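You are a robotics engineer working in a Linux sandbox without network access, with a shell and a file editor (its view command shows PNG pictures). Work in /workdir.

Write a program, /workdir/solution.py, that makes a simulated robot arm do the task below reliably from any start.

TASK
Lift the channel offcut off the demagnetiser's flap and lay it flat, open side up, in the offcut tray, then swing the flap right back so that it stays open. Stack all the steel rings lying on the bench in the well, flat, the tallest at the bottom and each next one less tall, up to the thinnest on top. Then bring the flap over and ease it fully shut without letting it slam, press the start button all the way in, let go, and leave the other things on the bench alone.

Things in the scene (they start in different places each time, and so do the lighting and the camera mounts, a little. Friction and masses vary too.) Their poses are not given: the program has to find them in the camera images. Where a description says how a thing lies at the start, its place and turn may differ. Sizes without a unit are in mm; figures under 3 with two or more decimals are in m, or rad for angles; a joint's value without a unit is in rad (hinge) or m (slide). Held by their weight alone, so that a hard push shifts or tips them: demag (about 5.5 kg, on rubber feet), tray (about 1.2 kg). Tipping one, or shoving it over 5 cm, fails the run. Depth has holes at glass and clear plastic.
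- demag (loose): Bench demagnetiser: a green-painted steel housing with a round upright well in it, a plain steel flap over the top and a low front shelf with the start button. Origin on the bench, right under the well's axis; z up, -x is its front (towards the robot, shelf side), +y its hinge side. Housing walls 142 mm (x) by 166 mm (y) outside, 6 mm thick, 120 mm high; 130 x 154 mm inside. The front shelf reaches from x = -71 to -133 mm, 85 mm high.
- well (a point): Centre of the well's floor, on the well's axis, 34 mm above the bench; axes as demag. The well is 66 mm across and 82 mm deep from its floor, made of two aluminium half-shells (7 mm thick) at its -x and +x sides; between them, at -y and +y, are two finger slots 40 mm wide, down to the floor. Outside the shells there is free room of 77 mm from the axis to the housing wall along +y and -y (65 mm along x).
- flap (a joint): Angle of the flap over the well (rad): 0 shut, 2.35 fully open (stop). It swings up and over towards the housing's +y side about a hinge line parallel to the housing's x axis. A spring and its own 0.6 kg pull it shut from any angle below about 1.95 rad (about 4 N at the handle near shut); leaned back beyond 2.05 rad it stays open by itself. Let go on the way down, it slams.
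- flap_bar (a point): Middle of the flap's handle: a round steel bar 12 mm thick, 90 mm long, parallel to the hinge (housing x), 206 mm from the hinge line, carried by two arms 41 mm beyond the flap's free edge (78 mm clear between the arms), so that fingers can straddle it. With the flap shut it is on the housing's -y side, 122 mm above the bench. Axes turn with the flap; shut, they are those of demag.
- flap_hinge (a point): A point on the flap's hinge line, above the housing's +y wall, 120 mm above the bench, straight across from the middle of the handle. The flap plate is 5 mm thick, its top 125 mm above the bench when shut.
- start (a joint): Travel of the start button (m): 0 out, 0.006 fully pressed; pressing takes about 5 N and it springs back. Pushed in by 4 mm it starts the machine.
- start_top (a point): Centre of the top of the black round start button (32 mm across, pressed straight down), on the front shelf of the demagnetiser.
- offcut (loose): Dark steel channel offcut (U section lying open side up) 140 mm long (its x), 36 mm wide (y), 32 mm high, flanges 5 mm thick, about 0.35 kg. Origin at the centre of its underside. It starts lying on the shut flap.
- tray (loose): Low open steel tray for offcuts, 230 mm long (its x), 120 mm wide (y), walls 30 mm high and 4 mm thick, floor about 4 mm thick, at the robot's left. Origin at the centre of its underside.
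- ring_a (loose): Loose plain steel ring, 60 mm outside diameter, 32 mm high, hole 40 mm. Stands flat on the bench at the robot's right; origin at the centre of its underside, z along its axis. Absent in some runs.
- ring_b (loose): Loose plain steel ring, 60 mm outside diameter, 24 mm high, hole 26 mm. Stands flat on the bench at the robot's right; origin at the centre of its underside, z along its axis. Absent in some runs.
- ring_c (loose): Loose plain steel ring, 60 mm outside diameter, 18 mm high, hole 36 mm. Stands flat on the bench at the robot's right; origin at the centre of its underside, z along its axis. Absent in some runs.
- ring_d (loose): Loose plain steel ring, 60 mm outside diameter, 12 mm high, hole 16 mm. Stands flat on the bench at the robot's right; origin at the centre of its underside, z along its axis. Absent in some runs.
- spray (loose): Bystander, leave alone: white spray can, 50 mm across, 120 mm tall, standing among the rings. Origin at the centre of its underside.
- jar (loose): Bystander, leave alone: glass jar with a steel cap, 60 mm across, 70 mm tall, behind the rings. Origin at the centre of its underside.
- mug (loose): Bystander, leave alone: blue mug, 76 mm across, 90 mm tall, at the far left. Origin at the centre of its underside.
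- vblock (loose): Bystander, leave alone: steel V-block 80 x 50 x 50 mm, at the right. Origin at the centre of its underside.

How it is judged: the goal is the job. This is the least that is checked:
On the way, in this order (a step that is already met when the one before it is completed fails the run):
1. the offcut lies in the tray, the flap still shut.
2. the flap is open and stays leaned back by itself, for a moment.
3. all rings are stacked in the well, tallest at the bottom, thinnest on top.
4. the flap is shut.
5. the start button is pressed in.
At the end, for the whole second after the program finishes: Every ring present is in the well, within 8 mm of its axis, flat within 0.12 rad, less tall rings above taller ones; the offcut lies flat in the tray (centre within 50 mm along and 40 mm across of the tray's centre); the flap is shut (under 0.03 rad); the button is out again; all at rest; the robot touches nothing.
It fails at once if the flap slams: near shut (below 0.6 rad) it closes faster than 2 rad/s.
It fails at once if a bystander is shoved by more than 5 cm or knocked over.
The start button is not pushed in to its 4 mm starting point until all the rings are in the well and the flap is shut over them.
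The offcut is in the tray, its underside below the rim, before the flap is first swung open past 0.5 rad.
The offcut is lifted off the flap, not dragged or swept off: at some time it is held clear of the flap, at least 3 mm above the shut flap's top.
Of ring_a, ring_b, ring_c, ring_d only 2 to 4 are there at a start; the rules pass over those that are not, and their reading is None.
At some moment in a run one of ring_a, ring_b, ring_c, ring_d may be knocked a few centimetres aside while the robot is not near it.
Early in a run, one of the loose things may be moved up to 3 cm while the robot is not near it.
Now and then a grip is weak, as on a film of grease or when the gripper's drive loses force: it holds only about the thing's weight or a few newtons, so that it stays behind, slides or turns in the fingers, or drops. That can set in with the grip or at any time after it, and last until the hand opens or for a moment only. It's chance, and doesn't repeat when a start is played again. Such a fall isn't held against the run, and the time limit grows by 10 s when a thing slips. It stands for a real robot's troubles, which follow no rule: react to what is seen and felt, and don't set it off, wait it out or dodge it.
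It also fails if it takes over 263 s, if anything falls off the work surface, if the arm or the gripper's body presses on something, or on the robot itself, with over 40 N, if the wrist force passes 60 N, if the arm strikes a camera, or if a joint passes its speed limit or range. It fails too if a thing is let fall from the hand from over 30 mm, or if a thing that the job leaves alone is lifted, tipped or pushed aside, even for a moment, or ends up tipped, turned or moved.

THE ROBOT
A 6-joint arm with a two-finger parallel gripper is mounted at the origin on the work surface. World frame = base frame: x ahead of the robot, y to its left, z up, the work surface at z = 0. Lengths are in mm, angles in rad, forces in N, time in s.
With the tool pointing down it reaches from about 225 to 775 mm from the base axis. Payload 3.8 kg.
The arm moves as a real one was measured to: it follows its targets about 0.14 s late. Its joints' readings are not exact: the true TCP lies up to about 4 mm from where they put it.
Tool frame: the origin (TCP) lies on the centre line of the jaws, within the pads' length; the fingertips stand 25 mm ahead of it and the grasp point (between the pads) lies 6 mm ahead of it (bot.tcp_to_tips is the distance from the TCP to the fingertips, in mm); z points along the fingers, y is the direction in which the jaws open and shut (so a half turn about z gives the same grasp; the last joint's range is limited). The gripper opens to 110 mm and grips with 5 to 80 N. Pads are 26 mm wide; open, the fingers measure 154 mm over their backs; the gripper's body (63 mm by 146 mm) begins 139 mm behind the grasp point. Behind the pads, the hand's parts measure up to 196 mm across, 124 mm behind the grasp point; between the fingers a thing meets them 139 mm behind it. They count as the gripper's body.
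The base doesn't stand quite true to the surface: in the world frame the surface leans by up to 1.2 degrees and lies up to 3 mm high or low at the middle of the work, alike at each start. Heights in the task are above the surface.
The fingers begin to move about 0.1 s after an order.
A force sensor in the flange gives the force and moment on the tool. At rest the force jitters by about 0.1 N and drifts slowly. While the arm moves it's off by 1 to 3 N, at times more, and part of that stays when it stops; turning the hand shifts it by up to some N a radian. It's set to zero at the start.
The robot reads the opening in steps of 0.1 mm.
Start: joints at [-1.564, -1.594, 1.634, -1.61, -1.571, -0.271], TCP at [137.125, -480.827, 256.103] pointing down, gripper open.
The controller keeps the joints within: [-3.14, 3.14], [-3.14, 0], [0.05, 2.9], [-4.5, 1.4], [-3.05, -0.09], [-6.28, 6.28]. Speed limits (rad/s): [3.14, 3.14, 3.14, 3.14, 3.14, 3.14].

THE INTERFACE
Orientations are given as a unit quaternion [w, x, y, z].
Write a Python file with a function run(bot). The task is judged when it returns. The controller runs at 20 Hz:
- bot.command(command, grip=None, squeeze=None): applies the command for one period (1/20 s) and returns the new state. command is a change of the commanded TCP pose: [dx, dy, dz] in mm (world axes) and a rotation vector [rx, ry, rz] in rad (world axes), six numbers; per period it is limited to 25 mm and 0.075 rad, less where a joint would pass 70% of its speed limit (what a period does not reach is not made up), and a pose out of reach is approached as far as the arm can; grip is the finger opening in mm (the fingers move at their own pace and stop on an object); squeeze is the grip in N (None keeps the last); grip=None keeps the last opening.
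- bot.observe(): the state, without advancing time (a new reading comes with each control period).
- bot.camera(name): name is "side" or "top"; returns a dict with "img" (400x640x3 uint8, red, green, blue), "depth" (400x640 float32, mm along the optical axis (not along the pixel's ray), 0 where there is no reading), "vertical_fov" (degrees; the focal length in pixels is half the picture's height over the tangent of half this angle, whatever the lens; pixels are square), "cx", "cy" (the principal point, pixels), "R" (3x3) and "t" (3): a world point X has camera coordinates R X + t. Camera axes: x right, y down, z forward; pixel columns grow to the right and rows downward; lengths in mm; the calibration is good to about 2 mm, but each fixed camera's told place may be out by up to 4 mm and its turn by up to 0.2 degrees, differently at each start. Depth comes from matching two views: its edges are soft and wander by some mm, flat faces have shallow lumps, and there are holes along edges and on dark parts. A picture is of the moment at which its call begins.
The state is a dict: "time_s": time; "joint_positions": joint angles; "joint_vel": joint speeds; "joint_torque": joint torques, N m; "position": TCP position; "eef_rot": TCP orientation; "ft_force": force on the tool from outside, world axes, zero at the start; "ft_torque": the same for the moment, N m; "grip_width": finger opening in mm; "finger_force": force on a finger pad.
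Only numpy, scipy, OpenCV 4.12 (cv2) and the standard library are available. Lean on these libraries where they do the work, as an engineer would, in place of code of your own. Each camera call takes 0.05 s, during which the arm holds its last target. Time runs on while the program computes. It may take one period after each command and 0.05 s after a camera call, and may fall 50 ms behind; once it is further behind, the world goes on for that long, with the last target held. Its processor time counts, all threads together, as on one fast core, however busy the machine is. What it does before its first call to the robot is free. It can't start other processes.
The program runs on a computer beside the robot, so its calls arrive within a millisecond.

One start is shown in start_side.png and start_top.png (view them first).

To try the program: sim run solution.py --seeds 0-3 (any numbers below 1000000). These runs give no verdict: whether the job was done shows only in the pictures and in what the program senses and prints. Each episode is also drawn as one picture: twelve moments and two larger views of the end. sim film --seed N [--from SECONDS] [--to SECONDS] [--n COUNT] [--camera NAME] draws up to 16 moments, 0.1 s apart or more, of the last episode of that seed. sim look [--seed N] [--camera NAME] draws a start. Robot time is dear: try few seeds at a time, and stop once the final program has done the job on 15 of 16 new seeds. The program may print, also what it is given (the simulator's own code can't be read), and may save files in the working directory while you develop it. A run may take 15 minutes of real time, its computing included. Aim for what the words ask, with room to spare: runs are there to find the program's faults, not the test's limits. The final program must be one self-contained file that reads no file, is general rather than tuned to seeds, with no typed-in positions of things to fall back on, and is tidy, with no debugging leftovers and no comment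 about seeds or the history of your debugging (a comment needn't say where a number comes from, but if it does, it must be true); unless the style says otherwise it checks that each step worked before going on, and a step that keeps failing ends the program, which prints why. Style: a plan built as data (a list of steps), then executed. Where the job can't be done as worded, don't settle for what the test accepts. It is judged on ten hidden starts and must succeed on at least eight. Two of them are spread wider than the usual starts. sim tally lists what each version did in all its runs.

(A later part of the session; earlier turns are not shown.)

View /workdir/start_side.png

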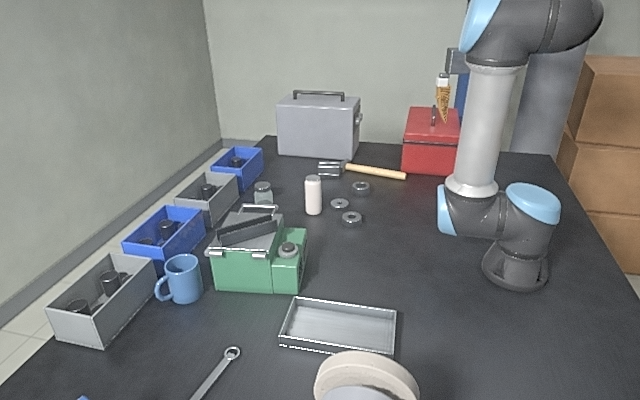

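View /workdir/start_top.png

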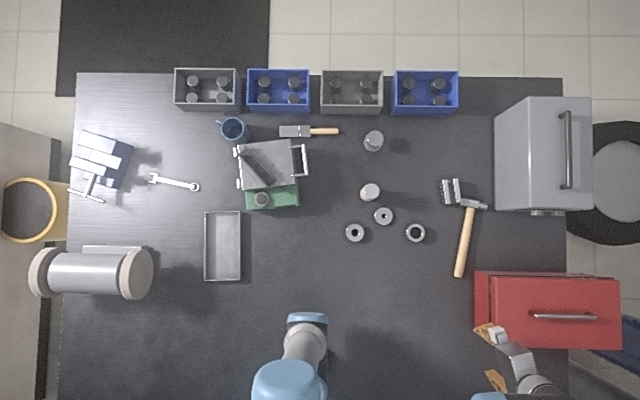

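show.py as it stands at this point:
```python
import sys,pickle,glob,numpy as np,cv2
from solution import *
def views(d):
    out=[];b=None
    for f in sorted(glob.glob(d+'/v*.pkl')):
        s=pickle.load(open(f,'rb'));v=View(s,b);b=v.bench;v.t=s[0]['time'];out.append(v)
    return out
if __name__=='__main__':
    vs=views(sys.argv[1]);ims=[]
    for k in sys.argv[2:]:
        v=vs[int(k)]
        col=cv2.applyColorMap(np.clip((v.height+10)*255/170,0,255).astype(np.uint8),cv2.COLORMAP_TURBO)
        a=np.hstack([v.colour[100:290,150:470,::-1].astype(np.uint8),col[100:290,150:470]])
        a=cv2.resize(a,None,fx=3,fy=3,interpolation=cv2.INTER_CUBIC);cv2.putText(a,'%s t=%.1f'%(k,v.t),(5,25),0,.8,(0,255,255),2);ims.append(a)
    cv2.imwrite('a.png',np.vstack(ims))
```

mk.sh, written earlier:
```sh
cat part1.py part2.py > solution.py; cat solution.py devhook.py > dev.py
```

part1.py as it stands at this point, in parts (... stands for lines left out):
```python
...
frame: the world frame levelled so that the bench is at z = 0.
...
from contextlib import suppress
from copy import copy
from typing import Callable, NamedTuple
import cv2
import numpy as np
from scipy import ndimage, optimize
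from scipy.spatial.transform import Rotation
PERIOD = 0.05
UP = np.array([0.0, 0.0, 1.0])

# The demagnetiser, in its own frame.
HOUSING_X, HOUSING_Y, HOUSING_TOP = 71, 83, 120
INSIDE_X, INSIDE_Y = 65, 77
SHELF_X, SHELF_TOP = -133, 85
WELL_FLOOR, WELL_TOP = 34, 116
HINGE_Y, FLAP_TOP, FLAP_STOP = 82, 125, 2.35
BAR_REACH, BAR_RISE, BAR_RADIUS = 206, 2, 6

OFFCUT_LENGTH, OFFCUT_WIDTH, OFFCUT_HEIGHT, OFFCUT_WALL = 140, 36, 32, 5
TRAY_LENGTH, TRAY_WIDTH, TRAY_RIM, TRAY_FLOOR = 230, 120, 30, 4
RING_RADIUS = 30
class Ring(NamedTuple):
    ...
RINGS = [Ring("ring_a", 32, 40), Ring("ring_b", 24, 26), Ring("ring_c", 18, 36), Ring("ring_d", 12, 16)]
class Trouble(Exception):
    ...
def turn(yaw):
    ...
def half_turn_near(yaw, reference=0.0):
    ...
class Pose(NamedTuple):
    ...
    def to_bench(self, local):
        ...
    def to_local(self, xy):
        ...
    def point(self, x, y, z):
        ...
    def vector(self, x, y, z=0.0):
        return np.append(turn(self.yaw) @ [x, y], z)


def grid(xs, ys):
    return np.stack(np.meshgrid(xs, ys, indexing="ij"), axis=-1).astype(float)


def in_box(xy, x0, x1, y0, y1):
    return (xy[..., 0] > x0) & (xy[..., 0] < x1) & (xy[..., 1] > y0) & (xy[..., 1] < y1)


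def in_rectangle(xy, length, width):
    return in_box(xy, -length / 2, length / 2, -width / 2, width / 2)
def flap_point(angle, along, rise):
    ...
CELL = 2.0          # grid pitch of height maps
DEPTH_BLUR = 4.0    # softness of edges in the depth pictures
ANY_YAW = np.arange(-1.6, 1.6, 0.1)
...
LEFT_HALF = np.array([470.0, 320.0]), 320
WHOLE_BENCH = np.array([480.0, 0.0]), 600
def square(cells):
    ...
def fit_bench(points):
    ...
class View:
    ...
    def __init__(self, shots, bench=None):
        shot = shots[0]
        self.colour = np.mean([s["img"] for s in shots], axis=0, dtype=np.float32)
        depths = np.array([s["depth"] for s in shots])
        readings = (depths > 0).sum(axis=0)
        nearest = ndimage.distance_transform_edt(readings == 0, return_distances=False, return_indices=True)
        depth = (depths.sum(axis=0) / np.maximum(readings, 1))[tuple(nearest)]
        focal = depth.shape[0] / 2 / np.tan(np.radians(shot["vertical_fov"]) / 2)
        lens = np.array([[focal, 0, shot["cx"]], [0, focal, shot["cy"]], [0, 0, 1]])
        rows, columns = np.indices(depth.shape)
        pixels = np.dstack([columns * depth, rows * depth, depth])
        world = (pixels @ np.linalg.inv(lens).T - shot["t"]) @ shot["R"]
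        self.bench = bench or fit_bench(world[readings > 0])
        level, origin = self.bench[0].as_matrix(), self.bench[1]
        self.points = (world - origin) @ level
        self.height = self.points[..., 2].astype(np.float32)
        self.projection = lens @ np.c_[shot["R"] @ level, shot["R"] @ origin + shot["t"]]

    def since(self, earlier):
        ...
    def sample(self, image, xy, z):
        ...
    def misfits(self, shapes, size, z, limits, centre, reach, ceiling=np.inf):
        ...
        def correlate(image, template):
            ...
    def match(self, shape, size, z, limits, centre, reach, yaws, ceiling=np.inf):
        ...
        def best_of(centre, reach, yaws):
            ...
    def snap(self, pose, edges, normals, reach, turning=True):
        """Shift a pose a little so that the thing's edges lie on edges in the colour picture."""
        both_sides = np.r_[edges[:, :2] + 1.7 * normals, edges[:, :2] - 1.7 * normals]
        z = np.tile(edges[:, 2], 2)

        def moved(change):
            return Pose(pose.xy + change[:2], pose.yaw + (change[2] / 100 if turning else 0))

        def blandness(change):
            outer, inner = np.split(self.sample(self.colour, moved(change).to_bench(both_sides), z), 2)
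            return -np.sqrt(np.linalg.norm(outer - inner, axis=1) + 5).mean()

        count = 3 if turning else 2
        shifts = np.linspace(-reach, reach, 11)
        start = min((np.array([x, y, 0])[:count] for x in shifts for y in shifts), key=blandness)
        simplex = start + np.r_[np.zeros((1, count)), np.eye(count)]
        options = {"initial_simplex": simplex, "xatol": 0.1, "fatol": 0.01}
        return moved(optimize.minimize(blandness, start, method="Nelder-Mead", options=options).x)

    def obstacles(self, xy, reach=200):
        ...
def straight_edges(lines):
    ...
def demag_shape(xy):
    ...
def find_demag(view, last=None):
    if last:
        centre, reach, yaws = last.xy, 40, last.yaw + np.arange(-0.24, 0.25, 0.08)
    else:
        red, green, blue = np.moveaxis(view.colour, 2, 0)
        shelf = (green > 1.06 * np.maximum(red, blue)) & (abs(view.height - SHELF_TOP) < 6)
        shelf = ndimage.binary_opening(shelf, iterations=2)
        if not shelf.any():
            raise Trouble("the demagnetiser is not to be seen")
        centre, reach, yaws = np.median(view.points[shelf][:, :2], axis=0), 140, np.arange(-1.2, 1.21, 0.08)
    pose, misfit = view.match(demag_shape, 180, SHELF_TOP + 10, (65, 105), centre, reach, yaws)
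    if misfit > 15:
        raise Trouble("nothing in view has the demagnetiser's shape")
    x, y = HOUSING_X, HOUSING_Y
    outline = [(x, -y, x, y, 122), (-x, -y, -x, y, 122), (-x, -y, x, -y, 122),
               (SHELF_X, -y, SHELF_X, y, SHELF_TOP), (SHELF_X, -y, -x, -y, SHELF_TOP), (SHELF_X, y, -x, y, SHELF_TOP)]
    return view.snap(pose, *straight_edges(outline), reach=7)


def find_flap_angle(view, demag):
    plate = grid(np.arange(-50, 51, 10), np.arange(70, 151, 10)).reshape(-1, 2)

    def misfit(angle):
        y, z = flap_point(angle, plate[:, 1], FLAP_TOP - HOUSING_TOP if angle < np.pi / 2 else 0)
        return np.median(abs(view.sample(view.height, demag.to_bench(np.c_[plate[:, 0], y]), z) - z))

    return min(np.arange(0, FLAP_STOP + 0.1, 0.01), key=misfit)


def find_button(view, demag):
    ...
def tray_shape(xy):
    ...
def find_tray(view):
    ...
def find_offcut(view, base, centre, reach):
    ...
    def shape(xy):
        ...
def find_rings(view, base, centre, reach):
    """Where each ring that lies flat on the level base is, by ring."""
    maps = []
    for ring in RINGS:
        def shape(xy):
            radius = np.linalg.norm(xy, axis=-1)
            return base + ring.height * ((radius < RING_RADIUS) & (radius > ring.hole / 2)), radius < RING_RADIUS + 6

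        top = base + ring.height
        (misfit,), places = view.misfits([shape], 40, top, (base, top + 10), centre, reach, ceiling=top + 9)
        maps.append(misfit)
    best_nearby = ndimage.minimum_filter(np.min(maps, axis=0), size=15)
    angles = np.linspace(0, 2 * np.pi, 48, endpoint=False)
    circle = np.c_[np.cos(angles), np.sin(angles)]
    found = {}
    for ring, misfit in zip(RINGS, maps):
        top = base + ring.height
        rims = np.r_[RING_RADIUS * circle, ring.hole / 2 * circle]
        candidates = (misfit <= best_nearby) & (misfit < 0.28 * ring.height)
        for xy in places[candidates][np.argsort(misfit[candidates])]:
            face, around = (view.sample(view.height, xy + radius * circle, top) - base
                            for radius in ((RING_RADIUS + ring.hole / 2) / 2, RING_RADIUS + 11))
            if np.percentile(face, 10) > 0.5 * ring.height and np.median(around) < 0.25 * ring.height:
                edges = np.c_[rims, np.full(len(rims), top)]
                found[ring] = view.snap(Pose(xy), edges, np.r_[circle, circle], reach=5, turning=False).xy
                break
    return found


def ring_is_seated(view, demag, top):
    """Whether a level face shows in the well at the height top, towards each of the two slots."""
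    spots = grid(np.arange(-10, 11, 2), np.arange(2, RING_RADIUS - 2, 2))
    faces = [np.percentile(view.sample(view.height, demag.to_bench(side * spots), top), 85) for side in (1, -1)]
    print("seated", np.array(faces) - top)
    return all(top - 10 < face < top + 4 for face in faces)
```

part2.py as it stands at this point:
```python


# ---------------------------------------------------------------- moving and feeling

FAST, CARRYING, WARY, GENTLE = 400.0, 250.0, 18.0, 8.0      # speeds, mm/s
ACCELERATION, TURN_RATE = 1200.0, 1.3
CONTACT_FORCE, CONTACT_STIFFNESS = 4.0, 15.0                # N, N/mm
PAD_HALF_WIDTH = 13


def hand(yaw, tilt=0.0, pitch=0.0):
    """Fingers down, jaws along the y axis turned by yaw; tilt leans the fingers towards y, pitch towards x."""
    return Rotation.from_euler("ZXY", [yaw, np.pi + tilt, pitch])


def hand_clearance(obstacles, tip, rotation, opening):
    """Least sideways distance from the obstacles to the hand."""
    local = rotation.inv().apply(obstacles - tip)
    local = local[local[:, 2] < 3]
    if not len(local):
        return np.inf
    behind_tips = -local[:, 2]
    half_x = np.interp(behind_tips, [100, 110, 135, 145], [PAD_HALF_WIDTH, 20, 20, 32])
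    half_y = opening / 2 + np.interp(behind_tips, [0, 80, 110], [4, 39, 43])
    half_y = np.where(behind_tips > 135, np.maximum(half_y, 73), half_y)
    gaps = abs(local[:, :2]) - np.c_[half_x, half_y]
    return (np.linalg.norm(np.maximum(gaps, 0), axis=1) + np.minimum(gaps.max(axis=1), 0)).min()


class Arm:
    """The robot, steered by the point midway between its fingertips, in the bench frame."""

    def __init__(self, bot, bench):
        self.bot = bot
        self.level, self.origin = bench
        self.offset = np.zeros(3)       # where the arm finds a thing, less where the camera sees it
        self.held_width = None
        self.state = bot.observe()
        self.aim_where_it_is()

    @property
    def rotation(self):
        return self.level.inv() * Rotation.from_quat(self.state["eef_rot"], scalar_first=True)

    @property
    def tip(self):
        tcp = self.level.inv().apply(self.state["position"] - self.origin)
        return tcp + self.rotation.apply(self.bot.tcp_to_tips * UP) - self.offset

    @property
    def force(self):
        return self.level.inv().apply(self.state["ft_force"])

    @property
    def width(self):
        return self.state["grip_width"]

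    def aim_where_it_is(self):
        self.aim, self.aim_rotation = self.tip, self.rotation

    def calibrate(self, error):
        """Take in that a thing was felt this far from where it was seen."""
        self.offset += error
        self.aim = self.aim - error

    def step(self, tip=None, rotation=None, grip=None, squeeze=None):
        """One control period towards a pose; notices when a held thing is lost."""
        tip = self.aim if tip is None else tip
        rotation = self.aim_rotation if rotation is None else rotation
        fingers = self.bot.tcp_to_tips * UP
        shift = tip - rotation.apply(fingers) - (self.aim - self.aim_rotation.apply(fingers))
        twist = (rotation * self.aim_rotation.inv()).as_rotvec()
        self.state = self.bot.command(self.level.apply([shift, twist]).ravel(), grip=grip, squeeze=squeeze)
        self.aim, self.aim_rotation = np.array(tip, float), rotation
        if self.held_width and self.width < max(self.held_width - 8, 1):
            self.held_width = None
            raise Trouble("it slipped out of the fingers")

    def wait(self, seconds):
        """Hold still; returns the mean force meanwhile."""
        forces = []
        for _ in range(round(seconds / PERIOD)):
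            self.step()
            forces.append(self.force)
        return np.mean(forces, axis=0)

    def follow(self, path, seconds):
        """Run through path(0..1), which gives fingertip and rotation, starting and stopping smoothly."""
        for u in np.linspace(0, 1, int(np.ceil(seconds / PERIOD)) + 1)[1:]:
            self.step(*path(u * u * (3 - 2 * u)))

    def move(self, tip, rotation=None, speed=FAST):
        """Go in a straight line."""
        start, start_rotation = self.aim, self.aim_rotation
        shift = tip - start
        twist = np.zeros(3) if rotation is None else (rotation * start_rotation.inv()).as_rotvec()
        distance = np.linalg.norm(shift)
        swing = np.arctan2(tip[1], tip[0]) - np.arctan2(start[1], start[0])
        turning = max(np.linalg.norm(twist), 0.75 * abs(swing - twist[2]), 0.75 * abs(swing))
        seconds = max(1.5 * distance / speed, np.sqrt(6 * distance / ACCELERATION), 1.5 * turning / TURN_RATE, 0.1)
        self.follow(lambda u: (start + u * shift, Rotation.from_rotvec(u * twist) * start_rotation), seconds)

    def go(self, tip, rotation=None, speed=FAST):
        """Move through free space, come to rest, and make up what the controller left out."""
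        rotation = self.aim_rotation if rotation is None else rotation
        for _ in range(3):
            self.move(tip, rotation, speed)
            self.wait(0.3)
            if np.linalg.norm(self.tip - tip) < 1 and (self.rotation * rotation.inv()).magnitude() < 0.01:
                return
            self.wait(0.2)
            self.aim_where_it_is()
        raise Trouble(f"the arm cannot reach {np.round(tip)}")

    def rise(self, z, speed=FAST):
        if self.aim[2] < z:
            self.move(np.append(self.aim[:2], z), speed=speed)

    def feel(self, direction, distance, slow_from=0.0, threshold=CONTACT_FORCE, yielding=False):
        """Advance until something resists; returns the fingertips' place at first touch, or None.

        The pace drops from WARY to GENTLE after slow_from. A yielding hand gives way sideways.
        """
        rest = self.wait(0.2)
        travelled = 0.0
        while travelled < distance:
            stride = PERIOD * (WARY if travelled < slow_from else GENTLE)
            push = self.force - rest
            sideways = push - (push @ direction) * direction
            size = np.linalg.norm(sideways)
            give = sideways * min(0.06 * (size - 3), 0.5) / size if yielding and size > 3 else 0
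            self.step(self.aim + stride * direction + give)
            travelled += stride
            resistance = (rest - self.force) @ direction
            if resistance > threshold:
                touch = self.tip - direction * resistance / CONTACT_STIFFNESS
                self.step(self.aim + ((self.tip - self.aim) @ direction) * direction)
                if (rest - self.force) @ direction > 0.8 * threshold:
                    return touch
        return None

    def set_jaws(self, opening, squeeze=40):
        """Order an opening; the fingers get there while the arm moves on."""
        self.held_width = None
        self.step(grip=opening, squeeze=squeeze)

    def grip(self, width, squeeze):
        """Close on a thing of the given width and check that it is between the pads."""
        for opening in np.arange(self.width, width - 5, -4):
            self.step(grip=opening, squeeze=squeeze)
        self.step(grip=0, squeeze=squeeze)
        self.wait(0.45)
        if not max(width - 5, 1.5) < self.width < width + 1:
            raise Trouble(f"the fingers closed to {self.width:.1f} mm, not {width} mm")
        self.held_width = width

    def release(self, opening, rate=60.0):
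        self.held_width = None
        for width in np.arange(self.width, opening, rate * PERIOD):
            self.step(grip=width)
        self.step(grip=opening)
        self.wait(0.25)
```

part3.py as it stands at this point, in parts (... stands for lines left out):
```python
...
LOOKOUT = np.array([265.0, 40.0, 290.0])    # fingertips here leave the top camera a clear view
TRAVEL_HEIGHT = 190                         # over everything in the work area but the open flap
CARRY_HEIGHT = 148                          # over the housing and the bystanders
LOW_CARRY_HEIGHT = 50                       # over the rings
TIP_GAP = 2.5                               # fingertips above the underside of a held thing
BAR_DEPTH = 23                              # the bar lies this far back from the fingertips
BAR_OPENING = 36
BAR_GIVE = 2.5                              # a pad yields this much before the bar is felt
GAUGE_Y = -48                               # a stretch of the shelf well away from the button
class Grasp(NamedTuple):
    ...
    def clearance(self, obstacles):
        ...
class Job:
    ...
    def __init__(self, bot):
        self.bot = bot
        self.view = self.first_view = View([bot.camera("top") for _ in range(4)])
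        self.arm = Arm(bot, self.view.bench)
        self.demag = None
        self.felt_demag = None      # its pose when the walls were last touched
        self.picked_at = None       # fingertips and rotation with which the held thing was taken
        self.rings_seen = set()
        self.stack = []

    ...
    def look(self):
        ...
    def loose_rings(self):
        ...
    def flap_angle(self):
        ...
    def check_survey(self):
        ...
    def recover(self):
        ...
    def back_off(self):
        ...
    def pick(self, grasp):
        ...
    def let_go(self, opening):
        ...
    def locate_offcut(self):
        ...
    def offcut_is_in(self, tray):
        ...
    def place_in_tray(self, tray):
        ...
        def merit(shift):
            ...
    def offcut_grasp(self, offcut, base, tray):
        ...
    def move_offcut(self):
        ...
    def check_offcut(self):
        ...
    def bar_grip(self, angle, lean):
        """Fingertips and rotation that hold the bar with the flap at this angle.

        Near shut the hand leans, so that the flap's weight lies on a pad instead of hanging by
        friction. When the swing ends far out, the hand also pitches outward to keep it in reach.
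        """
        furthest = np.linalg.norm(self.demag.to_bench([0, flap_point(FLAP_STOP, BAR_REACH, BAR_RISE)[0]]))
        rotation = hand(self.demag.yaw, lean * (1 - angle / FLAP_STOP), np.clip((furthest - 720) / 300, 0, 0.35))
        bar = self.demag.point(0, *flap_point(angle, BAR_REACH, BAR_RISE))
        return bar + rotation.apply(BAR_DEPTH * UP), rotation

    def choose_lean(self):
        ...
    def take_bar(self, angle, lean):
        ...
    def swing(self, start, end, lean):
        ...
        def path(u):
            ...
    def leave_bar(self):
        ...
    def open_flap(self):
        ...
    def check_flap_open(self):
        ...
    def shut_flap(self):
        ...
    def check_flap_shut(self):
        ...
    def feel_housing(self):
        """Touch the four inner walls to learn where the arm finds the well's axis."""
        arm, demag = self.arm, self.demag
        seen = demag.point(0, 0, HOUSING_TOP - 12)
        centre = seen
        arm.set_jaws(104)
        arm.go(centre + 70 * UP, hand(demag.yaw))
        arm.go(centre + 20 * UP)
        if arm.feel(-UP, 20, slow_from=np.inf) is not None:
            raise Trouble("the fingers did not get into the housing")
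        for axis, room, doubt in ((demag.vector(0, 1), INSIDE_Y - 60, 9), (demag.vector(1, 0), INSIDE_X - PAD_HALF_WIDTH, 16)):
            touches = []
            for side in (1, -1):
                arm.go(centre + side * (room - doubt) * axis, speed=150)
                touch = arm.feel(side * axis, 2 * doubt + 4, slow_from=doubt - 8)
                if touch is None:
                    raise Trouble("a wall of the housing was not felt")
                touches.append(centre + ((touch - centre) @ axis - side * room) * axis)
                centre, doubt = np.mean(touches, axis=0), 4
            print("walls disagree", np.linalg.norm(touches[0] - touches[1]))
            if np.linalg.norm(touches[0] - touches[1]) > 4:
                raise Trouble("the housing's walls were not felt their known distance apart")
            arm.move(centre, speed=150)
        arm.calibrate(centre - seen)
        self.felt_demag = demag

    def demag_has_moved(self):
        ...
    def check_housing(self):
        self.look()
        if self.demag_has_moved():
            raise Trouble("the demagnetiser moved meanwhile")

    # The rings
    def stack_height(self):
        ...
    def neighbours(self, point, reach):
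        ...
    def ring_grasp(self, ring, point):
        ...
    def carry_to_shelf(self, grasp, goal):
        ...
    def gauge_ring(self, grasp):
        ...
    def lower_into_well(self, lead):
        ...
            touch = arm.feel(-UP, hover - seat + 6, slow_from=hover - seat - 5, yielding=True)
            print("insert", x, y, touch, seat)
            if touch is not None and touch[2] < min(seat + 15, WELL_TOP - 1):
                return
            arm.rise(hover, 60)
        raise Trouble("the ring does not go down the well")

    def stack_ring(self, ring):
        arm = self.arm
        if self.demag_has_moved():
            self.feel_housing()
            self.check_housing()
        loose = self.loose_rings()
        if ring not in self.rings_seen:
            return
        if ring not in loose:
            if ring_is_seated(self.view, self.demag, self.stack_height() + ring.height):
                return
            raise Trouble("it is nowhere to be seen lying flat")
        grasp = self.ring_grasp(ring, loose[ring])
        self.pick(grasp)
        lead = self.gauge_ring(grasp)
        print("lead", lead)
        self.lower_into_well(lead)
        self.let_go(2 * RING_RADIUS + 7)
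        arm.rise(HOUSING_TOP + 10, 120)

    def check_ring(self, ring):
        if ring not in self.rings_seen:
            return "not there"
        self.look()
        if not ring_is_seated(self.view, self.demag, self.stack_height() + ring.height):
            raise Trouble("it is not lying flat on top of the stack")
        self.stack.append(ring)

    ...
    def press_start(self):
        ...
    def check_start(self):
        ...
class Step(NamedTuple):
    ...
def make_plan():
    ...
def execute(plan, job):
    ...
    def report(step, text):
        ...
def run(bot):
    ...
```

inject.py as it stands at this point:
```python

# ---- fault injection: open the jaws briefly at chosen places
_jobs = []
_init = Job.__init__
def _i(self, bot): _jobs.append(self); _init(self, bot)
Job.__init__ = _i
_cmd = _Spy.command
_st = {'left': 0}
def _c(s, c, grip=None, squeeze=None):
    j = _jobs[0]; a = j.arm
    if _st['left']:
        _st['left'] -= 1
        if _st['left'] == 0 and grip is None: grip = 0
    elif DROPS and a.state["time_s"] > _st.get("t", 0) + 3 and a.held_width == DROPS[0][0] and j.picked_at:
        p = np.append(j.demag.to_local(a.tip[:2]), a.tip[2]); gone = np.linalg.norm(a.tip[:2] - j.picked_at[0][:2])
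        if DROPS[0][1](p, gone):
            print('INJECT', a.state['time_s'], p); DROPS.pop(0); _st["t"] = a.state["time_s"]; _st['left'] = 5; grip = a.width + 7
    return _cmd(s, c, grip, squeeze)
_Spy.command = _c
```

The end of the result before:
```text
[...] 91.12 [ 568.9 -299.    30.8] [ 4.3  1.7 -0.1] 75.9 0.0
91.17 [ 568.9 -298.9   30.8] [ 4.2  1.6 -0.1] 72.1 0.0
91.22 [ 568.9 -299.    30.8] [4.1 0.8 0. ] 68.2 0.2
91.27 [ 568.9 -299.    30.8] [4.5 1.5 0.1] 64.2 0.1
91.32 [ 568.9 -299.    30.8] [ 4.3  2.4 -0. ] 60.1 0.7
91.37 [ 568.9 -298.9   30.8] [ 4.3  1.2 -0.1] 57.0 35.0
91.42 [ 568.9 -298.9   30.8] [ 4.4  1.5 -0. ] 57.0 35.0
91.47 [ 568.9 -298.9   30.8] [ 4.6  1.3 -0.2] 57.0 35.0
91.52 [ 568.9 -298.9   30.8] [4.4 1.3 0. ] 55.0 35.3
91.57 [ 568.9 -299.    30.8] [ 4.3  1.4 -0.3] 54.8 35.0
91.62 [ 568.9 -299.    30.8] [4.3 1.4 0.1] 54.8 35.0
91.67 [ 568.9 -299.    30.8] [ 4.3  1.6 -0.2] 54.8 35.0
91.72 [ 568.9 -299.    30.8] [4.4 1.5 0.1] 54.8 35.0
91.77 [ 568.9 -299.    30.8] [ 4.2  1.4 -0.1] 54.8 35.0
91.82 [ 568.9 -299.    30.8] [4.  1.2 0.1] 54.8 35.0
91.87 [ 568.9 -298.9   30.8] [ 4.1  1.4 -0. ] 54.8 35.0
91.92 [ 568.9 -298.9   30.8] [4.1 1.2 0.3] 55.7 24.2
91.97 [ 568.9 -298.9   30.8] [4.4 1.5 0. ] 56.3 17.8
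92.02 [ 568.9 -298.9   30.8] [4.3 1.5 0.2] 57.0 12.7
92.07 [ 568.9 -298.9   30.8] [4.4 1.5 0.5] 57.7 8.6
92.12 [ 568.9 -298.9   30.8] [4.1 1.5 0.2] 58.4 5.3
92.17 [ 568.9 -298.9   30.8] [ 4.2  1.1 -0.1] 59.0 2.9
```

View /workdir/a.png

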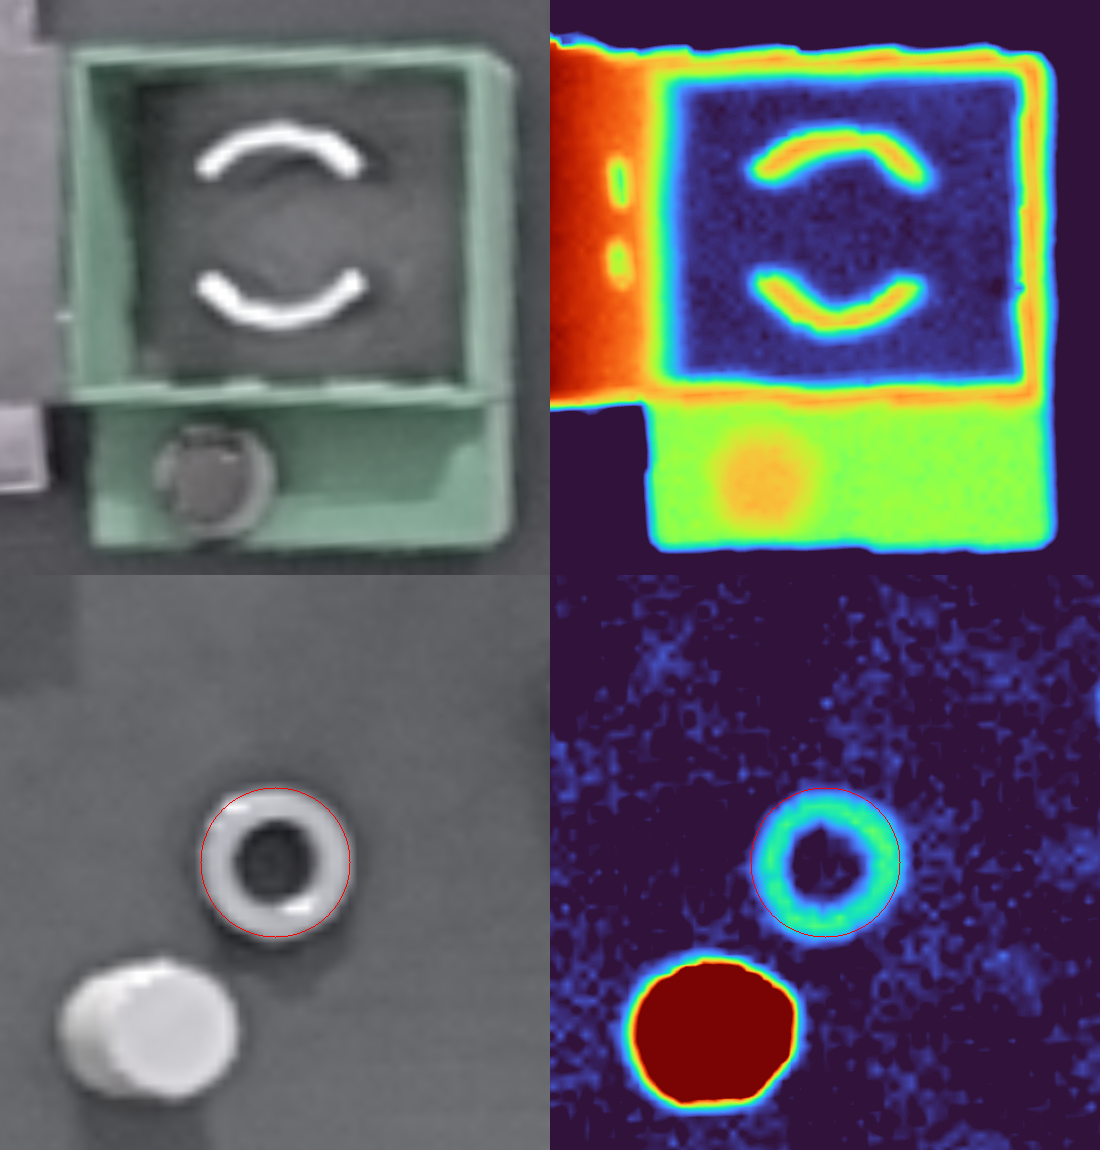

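```bash
cd /workdir; python3 - <<'E'
s=open('part1.py').read()
a=s.index('    x, y = HOUSING_X, HOUSING_Y');b=s.index('def find_flap_angle')
s=s[:a]+'''    flap_is_shut = np.median(view.sample(view.height, pose.to_bench([[x, -58] for x in range(-40, 41, 10)]), FLAP_TOP)) > 100
    return view.snap(pose, *demag_edges(pose.to_local(view.eye[:2]), flap_is_shut), reach=9)


def demag_edges(eye, flap_is_shut):
    """Points and normals of the edges that show from above the place eye, in the demagnetiser's frame."""
    x, y = HOUSING_X, HOUSING_Y
    top = FLAP_TOP - 2 if flap_is_shut else HOUSING_TOP
    lines = [(x, -y, x, y, top), (-x, -y, -x, y, top), (-x, -y, x, -y, top), (-x, y, x, y, top),
             (SHELF_X, -y, SHELF_X, y, SHELF_TOP), (SHELF_X, -y, -x, -y, SHELF_TOP), (SHELF_X, y, -x, y, SHELF_TOP)]
    if eye[1] < -y:
        lines.append((SHELF_X, -y, x, -y, 0))
    if flap_is_shut:
        return straight_edges(lines)
    points, normals = straight_edges(lines + [(-INSIDE_X, -INSIDE_Y, INSIDE_X, -INSIDE_Y, top)])
    arcs = circle(200)[abs(circle(200)[:, 0]) > 0.65]
    shells = [np.c_[radius * arcs, np.full(len(arcs), WELL_TOP)] for radius in (WELL_RADIUS, WELL_RADIUS + 7)]
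    return np.vstack([points, *shells]), np.vstack([normals, arcs, arcs])


'''+s[b:]
s=s.replace("WELL_FLOOR, WELL_TOP = 34, 116","WELL_RADIUS, WELL_FLOOR, WELL_TOP = 33, 34, 116")
s=s.replace('''def in_box''','''def circle(count):
    angles = np.linspace(0, 2 * np.pi, count, endpoint=False)
    return np.c_[np.cos(angles), np.sin(angles)]


def in_box''')
s=s.replace('''    angles = np.linspace(0, 2 * np.pi, 48, endpoint=False)
    circle = np.c_[np.cos(angles), np.sin(angles)]
''','''    spokes = circle(48)
''').replace("RING_RADIUS * circle, ring.hole / 2 * circle","RING_RADIUS * spokes, ring.hole / 2 * spokes").replace("radius * circle, top","radius * spokes, top").replace("np.r_[circle, circle]","np.r_[spokes, spokes]")
s=s.replace('''        self.projection = lens''','''        self.eye = (-shot["t"] @ shot["R"] - origin) @ level
        self.projection = lens''')
s=s.replace("shifts = np.linspace(-reach, reach, 11)","shifts = np.arange(-reach, reach + 1, 1.5)").replace("reach=5, turning","reach=4.5, turning")
open('part1.py','w').write(s)
s=open('part2.py').read()
s=s.replace("max(width - 5, 1.5)","max(width - 9, 1.5)").replace("        self.held_width = width\n","        self.held_width = self.width\n").replace("max(self.held_width - 8, 1)","max(self.held_width - 7, 1)")
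s=s.replace('''"""Close on a thing of the given width and check that it is between the pads."""''','''"""Close on a thing of the given width and check that it is between the pads, which give a little."""''')
open('part2.py','w').write(s)
s=open('part3.py').read()
s=s.replace("INSIDE_Y - 60, 9), (demag.vector(1, 0), INSIDE_X - PAD_HALF_WIDTH, 16))","INSIDE_Y - 60), (demag.vector(1, 0), INSIDE_X - PAD_HALF_WIDTH))").replace("for axis, room, doubt in","for axis, room in").replace("            touches = []\n","            touches, doubt = [], 17\n")
open('part3.py','w').write(s)
E
sed -i 's/a.held_width == DROPS\[0\]\[0\]/abs((a.held_width or 0) - DROPS[0][0]) < 9/' inject.py
sh mk.sh; cat > cons.py <<'E'
from show import *
from multiprocessing import Pool
np.set_printoptions(precision=1,suppress=True,linewidth=250)
def f(r):
    d=None;P=[]
    for v in views(r):
        d=find_demag(v,d);P.append([*d.xy,d.yaw*100,find_flap_angle(v,d)])
    P=np.array(P);o=P[:,3]>1
    if not o.any(): return r,np.ptp(P,axis=0)
    return r,P[0],'shut spread',np.ptp(P[~o],axis=0),'open spread',np.ptp(P[o],axis=0),'open-shut',P[o].mean(0)-P[~o].mean(0),P[~o,3].max()*100,P[o,3].min()*100
with Pool(4) as p:
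    for x in p.map(f,sorted(glob.glob('data/run_*'))): print(*x)
E
OMP_NUM_THREADS=1 python3 cons.py
```

```text
data/run_117517456 [544.2  73.9 -11.    0. ] shut spread [0.3 0.1 0.3 0. ] open spread [0.2 0.2 0.3 0. ] open-shut [-0.1  1.1  0.4  2.4] 0.0 235.0
data/run_270274521 [538.4  28.9 -19.1   0. ] shut spread [0.3 0.1 0.1 0. ] open spread [0.2 0.1 0.3 0. ] open-shut [0.3 0.8 0.1 2.4] 0.0 235.0
data/run_33470911 [594.8 180.2  -5.5   0. ] shut spread [0.3 0.2 0.2 0. ] open spread [0.1 0.  0.2 0. ] open-shut [-0.2  1.   0.2  2.4] 0.0 235.0
data/run_400390644 [538.8  36.1  11.2   0. ] shut spread [0.2 0.2 0.2 0. ] open spread [0.1 0.1 0.  0. ] open-shut [-0.4  1.3  0.3  2.4] 0.0 235.0
data/run_437559458 [0.2 0.1 0.2 0. ]
data/run_473168109 [538.4  28.9 -19.1   0. ] shut spread [0.3 0.2 0.2 0. ] open spread [0.2 0.1 0.2 0. ] open-shut [0.2 0.8 0.1 2.4] 0.0 235.0
data/run_598694293 [626.3  93.1  18.3   0. ] shut spread [0.2 0.1 0.1 0. ] open spread [0.1 0.2 0.  0. ] open-shut [-0.6  0.8  0.3  2.4] 0.0 235.0
data/run_603574327 [509.8 138.2 -16.3   0. ] shut spread [0.1 0.3 0.1 0. ] open spread [0.  0.2 0.3 0. ] open-shut [ 0.2  0.7 -0.2  2.4] 0.0 235.0
data/run_623492985 [547.6 197.7   3.2   0. ] shut spread [0.5 0.1 0.5 0. ] open spread [0.  0.1 0.  0. ] open-shut [-0.4  0.3 -0.1  2.3] 0.0 234.0
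data/run_641282137 [593.7  85.8 -13.7   0. ] shut spread [0.1 0.1 0.4 0. ] open spread [0.2 0.1 0.1 0. ] open-shut [-0.3  1.3  0.   2.3] 1.0 235.0
data/run_768759743 [509.8 138.2 -16.3   0. ] shut spread [0.1 0.3 0.2 0. ] open spread [0.2 0.3 0.3 0. ] open-shut [ 0.2  0.6 -0.2  2.4] 0.0 235.0
data/run_771787501 [498.8 166.5  -8.9   0. ] shut spread [0.  0.  0.2 0. ] open spread [2.4 6.2 2.2 0. ] open-shut [0.9 2.3 0.6 2.4] 0.0 235.0
data/run_810362489 [647.3 151.1  19.1   0. ] shut spread [0.2 1.4 0.8 0. ] open spread [0.1 0.2 0.4 0. ] open-shut [-0.1 -0.6 -0.   2.4] 0.0 235.0
data/run_859691683 [0.3 0.1 0.3 0. ]
data/run_91038355 [650.1  96.2  11.6   0. ] shut spread [0.2 0.2 0.2 0. ] open spread [0.3 0.2 0.2 0. ] open-shut [ 0.1 -0.7 -0.5  2.4] 0.0 235.0
```

```bash
cd /workdir; python3 - <<'E'
s=open('part1.py').read()
s=s.replace('''def ring_is_seated''','''def find_tipped_ring(view, earlier, ring, other_rings):
    """Centre and upward axis of a ring lying anyhow, fitted to what is new since the earlier view; or None."""
    new = (view.since(earlier).height > 8) & (view.height < 200)
    for point in other_rings:
        new &= np.linalg.norm(view.points[..., :2] - point[:2], axis=-1) > RING_RADIUS + 8
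    labels, _ = ndimage.label(ndimage.binary_opening(new))
    sizes = np.bincount(labels[labels > 0], minlength=1)
    if sizes.max() < 50:
        return None
    blob = labels == sizes.argmax()
    surface = view.points[blob]
    nearby = view.points[ndimage.binary_dilation(blob, iterations=4)]
    to_eye = (view.eye - nearby) / np.linalg.norm(view.eye - nearby, axis=1, keepdims=True)
    air = np.vstack([nearby + gap * to_eye for gap in (8, 20, 35)])

    def axis_of(fit):
        return Rotation.from_rotvec([fit[3], fit[4], 0]).apply(UP)

    def outside(points, fit):
        along = (points - fit[:3]) @ axis_of(fit)
        radius = np.linalg.norm(points - fit[:3] - np.outer(along, axis_of(fit)), axis=1)
        return np.max([radius - RING_RADIUS, ring.hole / 2 - radius, abs(along) - ring.height / 2], axis=0)

    def errors(fit):
        return np.r_[outside(surface, fit), np.minimum(outside(air, fit), 0)]

    middle = surface.mean(axis=0) - 10 * UP
    starts = [np.r_[middle, tilt * side] for tilt in (0.4, 1.2) for side in circle(6)]
    fits = [optimize.least_squares(errors, start, loss="soft_l1", x_scale=[30, 30, 30, 1, 1], max_nfev=25) for start in starts]
    best = min(fits, key=lambda fit: fit.cost).x
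    return best[:3], axis_of(best) * np.copysign(1, axis_of(best)[2])


def ring_is_seated''')
open('part1.py','w').write(s)

s=open('part3.py').read()
s=s.replace('''    def stack_ring(self, ring):''','''    def clear_spot(self, rotation):
        """A place on the right of the bench with room for a ring and for the hand turned this way."""
        def room(xy):
            around = self.view.obstacles(xy, 300)
            to_ring = np.linalg.norm(around[:, :2] - xy, axis=1).min(initial=np.inf) - RING_RADIUS
            return min(to_ring, hand_clearance(around, np.append(xy, 10), rotation, 2 * RING_RADIUS + 20))

        return max(grid(range(340, 621, 40), range(-380, -59, 40)).reshape(-1, 2), key=room)

    def lay_ring_flat(self, ring, centre, axis):
        """Take a ring that lies tipped or perched, and put it down on the bench leaning so that it falls flat."""
        arm, demag = self.arm, self.felt_demag
        yaw, opening = half_turn_near(np.arctan2(axis[1], axis[0]), demag.yaw), 80
        target = centre - 10 * UP
        if axis[2] > 0.96:
            yaw = self.ring_grasp(ring, target).yaw
        if np.linalg.norm(centre[:2] - demag.xy) < 15 and target[2] < WELL_TOP:
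            target, yaw, opening = np.append(demag.xy, target[2]), demag.yaw, 69
        print("tipped", demag.to_local(centre[:2]), centre[2], axis, yaw)
        arm.set_jaws(opening)
        arm.go(np.append(target[:2], TRAVEL_HEIGHT), hand(yaw))
        over_housing = in_box(demag.to_local(centre[:2]), SHELF_X - 60, HOUSING_X + 60, -HOUSING_Y - 80, HOUSING_Y + 80)
        arm.go(np.append(target[:2], max(centre[2] + RING_RADIUS + 10, HOUSING_TOP + 6 if over_housing else 0)))
        arm.feel(-UP, arm.aim[2] - target[2], slow_from=np.inf, threshold=6, yielding=True)
        arm.grip(ring.height, squeeze=35, widest=2 * RING_RADIUS + 8)
        print("width", arm.width, arm.tip)
        if arm.feel(UP, max(HOUSING_TOP + 15 - arm.aim[2], 0) * over_housing, slow_from=np.inf, threshold=25, yielding=True) is not None:
            raise Trouble("the ring is stuck")
        arm.rise(TRAVEL_HEIGHT, CARRYING)

        # The pads have turned the ring either square to the jaws or with its faces against them.
        jaws = arm.aim_rotation.apply([0, 1, 0])
        axis = jaws if arm.width < ring.height + 5 else axis - (axis @ jaws) * jaws
        twist = half_turn_near(np.pi / 2 - np.arctan2(axis[1], axis[0]))
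        _, sideways, upward = Rotation.from_euler("z", twist).apply(axis)
        lean = np.clip(np.arctan2(sideways, upward), -0.75, 0.75)
        rotation = Rotation.from_euler("zx", [twist, lean]) * arm.aim_rotation
        spot = self.clear_spot(rotation)
        print("spot", spot, twist, lean)
        arm.go(np.append(spot, TRAVEL_HEIGHT), rotation, CARRYING)
        arm.go(np.append(spot, 60), speed=CARRYING)
        arm.feel(-UP, 65, slow_from=np.inf, yielding=True)
        arm.release(2 * RING_RADIUS + 20, rate=40)
        self.back_off()
        self.look()

    def stack_ring(self, ring):''')
s=s.replace('''                return
            raise Trouble("it is nowhere to be seen lying flat")
''','''                return
            tipped = find_tipped_ring(self.view, self.view_before_pick or self.first_view, ring, loose.values())
            if not tipped:
                raise Trouble("it is nowhere to be seen")
            self.lay_ring_flat(ring, *tipped)
            loose = self.loose_rings()
            if ring not in loose:
                raise Trouble("it is still not lying flat")
        self.view_before_pick = self.view
''').replace("self.view_before_pick or self.first_view","self.view_before_pick").replace('''        self.felt_demag = None ''','''        self.view_before_pick = None
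        self.felt_demag = None ''').replace('''            raise Trouble("the demagnetiser moved meanwhile")
''','''            raise Trouble("the demagnetiser moved meanwhile")
        self.view_before_pick = self.view
''')
open('part3.py','w').write(s)
s=open('part2.py').read()
s=s.replace("def grip(self, width, squeeze):","def grip(self, width, squeeze, widest=None):").replace("< self.width < width + 1:","< self.width < (widest or width + 1):")
open('part2.py','w').write(s)
E
sh mk.sh; python3 - <<'E'
from show import *
import time
np.set_printoptions(precision=2,suppress=True,linewidth=200)
vs=views('data/run_270274521');d=find_demag(vs[-1])
for k,e in ((-1,8),(-2,8),(8,7),(7,6)):
    t=time.process_time();c,a=find_tipped_ring(vs[k],vs[e],RINGS[1],[]);print(vs[k].t,vs[e].t,d.to_local(c[:2]),c[2],a[:2]@turn(d.yaw),a[2],time.process_time()-t)
print(find_tipped_ring(vs[5],vs[6],RINGS[1],[]))
vs=views('data/run_91038355');d=find_demag(vs[-1])
for k,r in zip((5,6,7,8),RINGS):
    c,a=find_tipped_ring(vs[k],vs[k-1],r,[]);print(r,d.to_local(c[:2]),c[2],a)
E
```

```text
Traceback (most recent call last):
  File "<stdin>", line 6, in <module>
TypeError: cannot unpack non-iterable NoneType object
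```

```bash
cd /workdir; python3 - <<'E'
from show import *
import time
np.set_printoptions(precision=2,suppress=True,linewidth=200)
vs=views('data/run_270274521');d=find_demag(vs[-1]);print([(i,round(v.t)) for i,v in enumerate(vs)])
for k,e in ((-1,7),(-2,7),(7,6),(6,5)):
    t=time.process_time();c,a=find_tipped_ring(vs[k],vs[e],RINGS[1],[]);print(vs[k].t,vs[e].t,d.to_local(c[:2]),c[2],a[:2]@turn(d.yaw),a[2],time.process_time()-t)
vs=views('data/run_91038355');d=find_demag(vs[-1])
for k,r in zip((5,6,7,8),RINGS):
    c,a=find_tipped_ring(vs[k],vs[k-1],r,[]);print(r,d.to_local(c[:2]),c[2],a)
E
```

```text
[(0, 0), (1, 3), (2, 16), (3, 33), (4, 52), (5, 68), (6, 80), (7, 92), (8, 110), (9, 110), (10, 111)]
110.7667 92.475 [ 3.92 -0.56] 63.56452317949728 [-0.86 -0.07] 0.49919579423889077 0.7118662959999997
110.3833 92.475 [ 4.5  -1.26] 63.8619464341353 [-0.87 -0.04] 0.48465407241820657 0.8659965529999996
92.475 79.85 [-117.59  -44.6 ] 93.91771110283551 [-0.43  0.01] 0.9022845474006888 1.0042151769999998
79.85 68.4917 [-111.09 -145.46] 10.944004647110988 [0.04 0.02] 0.9992390347428131 0.5827954100000001
Ring(name='ring_a', height=32, hole=40) [-3.37 -0.77] 49.8019669432345 [0.11 0.02 0.99]
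Ring(name='ring_b', height=24, hole=26) [-2.8  -0.63] 76.87835485741965 [ 0.08 -0.01  1.  ]
Ring(name='ring_c', height=18, hole=36) [-3.29 -1.33] 96.81765752124954 [0.02 0.03 1.  ]
Ring(name='ring_d', height=12, hole=16) [-2.39 -0.58] 113.00054448372794 [-0.05  0.01  1.  ]
```

```bash
cd /workdir; python3 - <<'E'
s=open('part1.py').read()
s=s.replace("def ring_is_seated(view, demag, top):","def ring_is_seated(view, demag, ring, seat):").replace('''    """Whether a level face shows in the well at the height top, towards each of the two slots."""
''','''    """Whether the ring's face shows in the well, at the right height, towards each of the two slots."""
    top = seat + ring.height
''').replace("top - 10 < face","top - 2 - 0.45 * ring.height < face")
open('part1.py','w').write(s)
s=open('part3.py').read()
s=s.replace("self.demag, self.stack_height() + ring.height)","self.demag, ring, self.stack_height())")
open('part3.py','w').write(s)
E
sh mk.sh; cat dev.py inject.py | sed 's/(furthest - 720)/(furthest - 500)/' > inj.py; cat >> inj.py <<'E'
DROPS=[(57,lambda p,g:-70<p[0]<0 and abs(p[1])<40 and len(_jobs[0].stack)==0),(57,lambda p,g:-85<p[0]<0 and abs(p[1])<45 and len(_jobs[0].stack)==1)]
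E
sim run inj.py --seeds 0,5,10 2>&1 | grep -v 'walls\|lean cl\|z err\|grasp\|low room\|hang'
```

```text
seed 0: ran (123.1 s, 3.2 s of it while the program computed)
  peaks (forces smoothed over 0.04 s; joint_speed as a share of its limit): {'wrist_N': 44.58, 'joint_speed': 0.56}
  printed:
    data/run_917424673
      3.4 s  survey the bench: done [0. 0. 0.]
    tray shift [0. 0.] 20.0
     22.5 s  lay the offcut in the tray: done [0.   0.   3.09]
    bar error [0.02 0.1  0.09]
     41.9 s  open the flap: done [0.03 0.17 3.09]
     57.7 s  find the well by touch: done [-1.9  -1.2   3.09]
     57.7 s  stack ring_a: not there [-1.9  -1.2   3.09]
    lead 2.6303836577793893
    INJECT 72.8333 [-69.73 -30.91 131.57]
    insert 0 0 [536.62  30.    73.95] 36.5
    insert 2.5 0 [538.99  29.63  73.85] 36.5
    insert -2.5 0 [535.88  29.79  73.9 ] 36.5
    insert 0 2.5 [537.84  31.39  73.67] 36.5
    insert 0 -2.5 [536.93  28.01  73.96] 36.5
    100.0 s  stack ring_b: the ring does not go down the well [-1.9  -1.2   3.09]
    seated [-23.17 -23.54]
    119.7 s  stack ring_b: it is nowhere to be seen [-1.95 -2.14  3.09]
    seated [-23.28 -24.14]
    119.7 s  stack ring_b: it is nowhere to be seen [-1.95 -2.14  3.09]
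    seated [-23.4  -23.31]
    119.7 s  stack ring_b: it is nowhere to be seen [-1.95 -2.14  3.09]
    seated [-23.68 -23.58]
    119.7 s  stack ring_b: it is nowhere to be seen [-1.95 -2.14  3.09]
    Stopped: could not stack ring_b in 5 tries, because it is nowhere to be seen.
seed 5: stopped at 283.01 s: out of time (283.01 s, 4.62 s of it while the program computed)
  peaks (forces smoothed over 0.04 s; joint_speed as a share of its limit): {'wrist_N': 12.38, 'joint_speed': 0.56}
  printed:
    data/run_240560227
      3.4 s  survey the bench: done [0. 0. 0.]
    tray shift [0. 0.] 20.0
     21.7 s  lay the offcut in the tray: done [0.   0.   0.99]
    bar error [0.12 1.31 1.11]
     41.3 s  open the flap: done [0.2  2.24 0.99]
     57.5 s  find the well by touch: done [2.6  1.18 0.99]
     65.8 s  stack ring_a: it slipped out of the fingers [2.6  1.18 0.99]
     87.8 s  stack ring_a: the ring is too far off centre for the fingers to fit the slots [2.6  1.18 0.99]
    lead 0.5196892220410159
    INJECT 104.275 [-67.51 -31.1  131.73]
    104.7 s  stack ring_a: it slipped out of the fingers [2.6  1.18 0.99]
    seated [29.67 26.57]
    tipped [-1.16  2.38] 65.4788229606779 [-0.79  0.26  0.56] -0.08982074433103554
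    width 56.112 [498.86 166.4   54.96]
    spot [340. -60.] -1.480975582463861 0.75
    lead -0.0781381523708245
    insert 0 0 [498.8  166.42  37.06] 36.5
    seated [-4.61 -5.3 ]
    157.8 s  stack ring_a: done [2.6  1.18 0.99]
    lead 1.6239188380441831
    INJECT 174.8833 [-77.7  -34.83 131.86]
    insert 0 0 [497.82 166.49 128.1 ] 68.5
    insert 2.5 0 [500.23 166.27 127.93] 68.5
    insert -2.5 0 [495.73 166.72 128.45] 68.5
    insert 0 2.5 [498.06 168.93 128.07] 68.5
    insert 0 -2.5 [497.68 164.08 128.11] 68.5
    180.2 s  stack ring_b: the ring does not go down the well [2.6  1.18 0.99]
    lead 0.5920226176109002
    insert 0 0 [498.14 166.47  69.22] 68.5
    seated [-2.2  -1.92]
    216.1 s  stack ring_b: done [2.6  1.18 0.99]
    lead 1.3336638823621223
    insert 0 0 [497.71 166.54  93.19] 92.5
    seated [-4.61 -3.21]
    237.8 s  stack ring_c: done [2.6  1.18 0.99]
    lead 1.9490045544123191
    insert 0 0 [497.23 166.58 110.98] 110.5
    seated [-1.47 -1.43]
    257.0 s  stack ring_d: done [2.6  1.18 0.99]
    bar error [ 0.12  1.3  -0.  ]
    279.1 s  shut the flap: done [2.6  1.18 0.99]
seed 10: ran (110.43 s, 3.48 s of it while the program computed)
  peaks (forces smoothed over 0.04 s; joint_speed as a share of its limit): {'wrist_N': 31.16, 'joint_speed': 0.69}
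  printed:
    data/run_60493839
      3.4 s  survey the bench: done [0. 0. 0.]
    tray shift [0. 0.] 20.0
     22.5 s  lay the offcut in the tray: done [0.   0.   1.77]
    bar error [0.15 1.06 0.9 ]
     42.3 s  open the flap: done [0.25 1.81 1.77]
     58.3 s  find the well by touch: done [ 1.13 -1.    1.77]
    lead 1.3751688310235564
    INJECT 74.6583 [-68.51 -31.04 131.59]
     75.1 s  stack ring_a: it slipped out of the fingers [ 1.13 -1.    1.77]
    seated [20.36 26.55]
    tipped [ -4.05 -13.14] 61.97211884239205 [0.97 0.23 0.07] -0.1385381031574108
    width 27.328 [595.18  86.76  86.45]
     85.3 s  stack ring_a: it slipped out of the fingers [ 1.13 -1.    1.77]
    seated [-31.05 -30.97]
     89.2 s  stack ring_a: it is nowhere to be seen [ 1.13 -1.    1.77]
    seated [-30.49 -31.46]
    tipped [ -489.75 -1403.9 ] -417.24650836698146 [-0.45  0.69  0.56] -0.9900416165076776
    100.2 s  stack ring_a: the arm cannot reach [  -85. -1236.   190.] [ 1.13 -1.    1.77]
    seated [-30.29 -31.04]
    107.4 s  stack ring_a: it is nowhere to be seen [ 1.13 -1.    1.77]
    Stopped: could not stack ring_a in 5 tries, because it is nowhere to be seen.
seed 0 drawn, picture: /workdir/pics/film_25_0.png
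seed 5 drawn, picture: /workdir/pics/film_25_5.png
seed 10 drawn, picture: /workdir/pics/film_25_10.png
3 run
```

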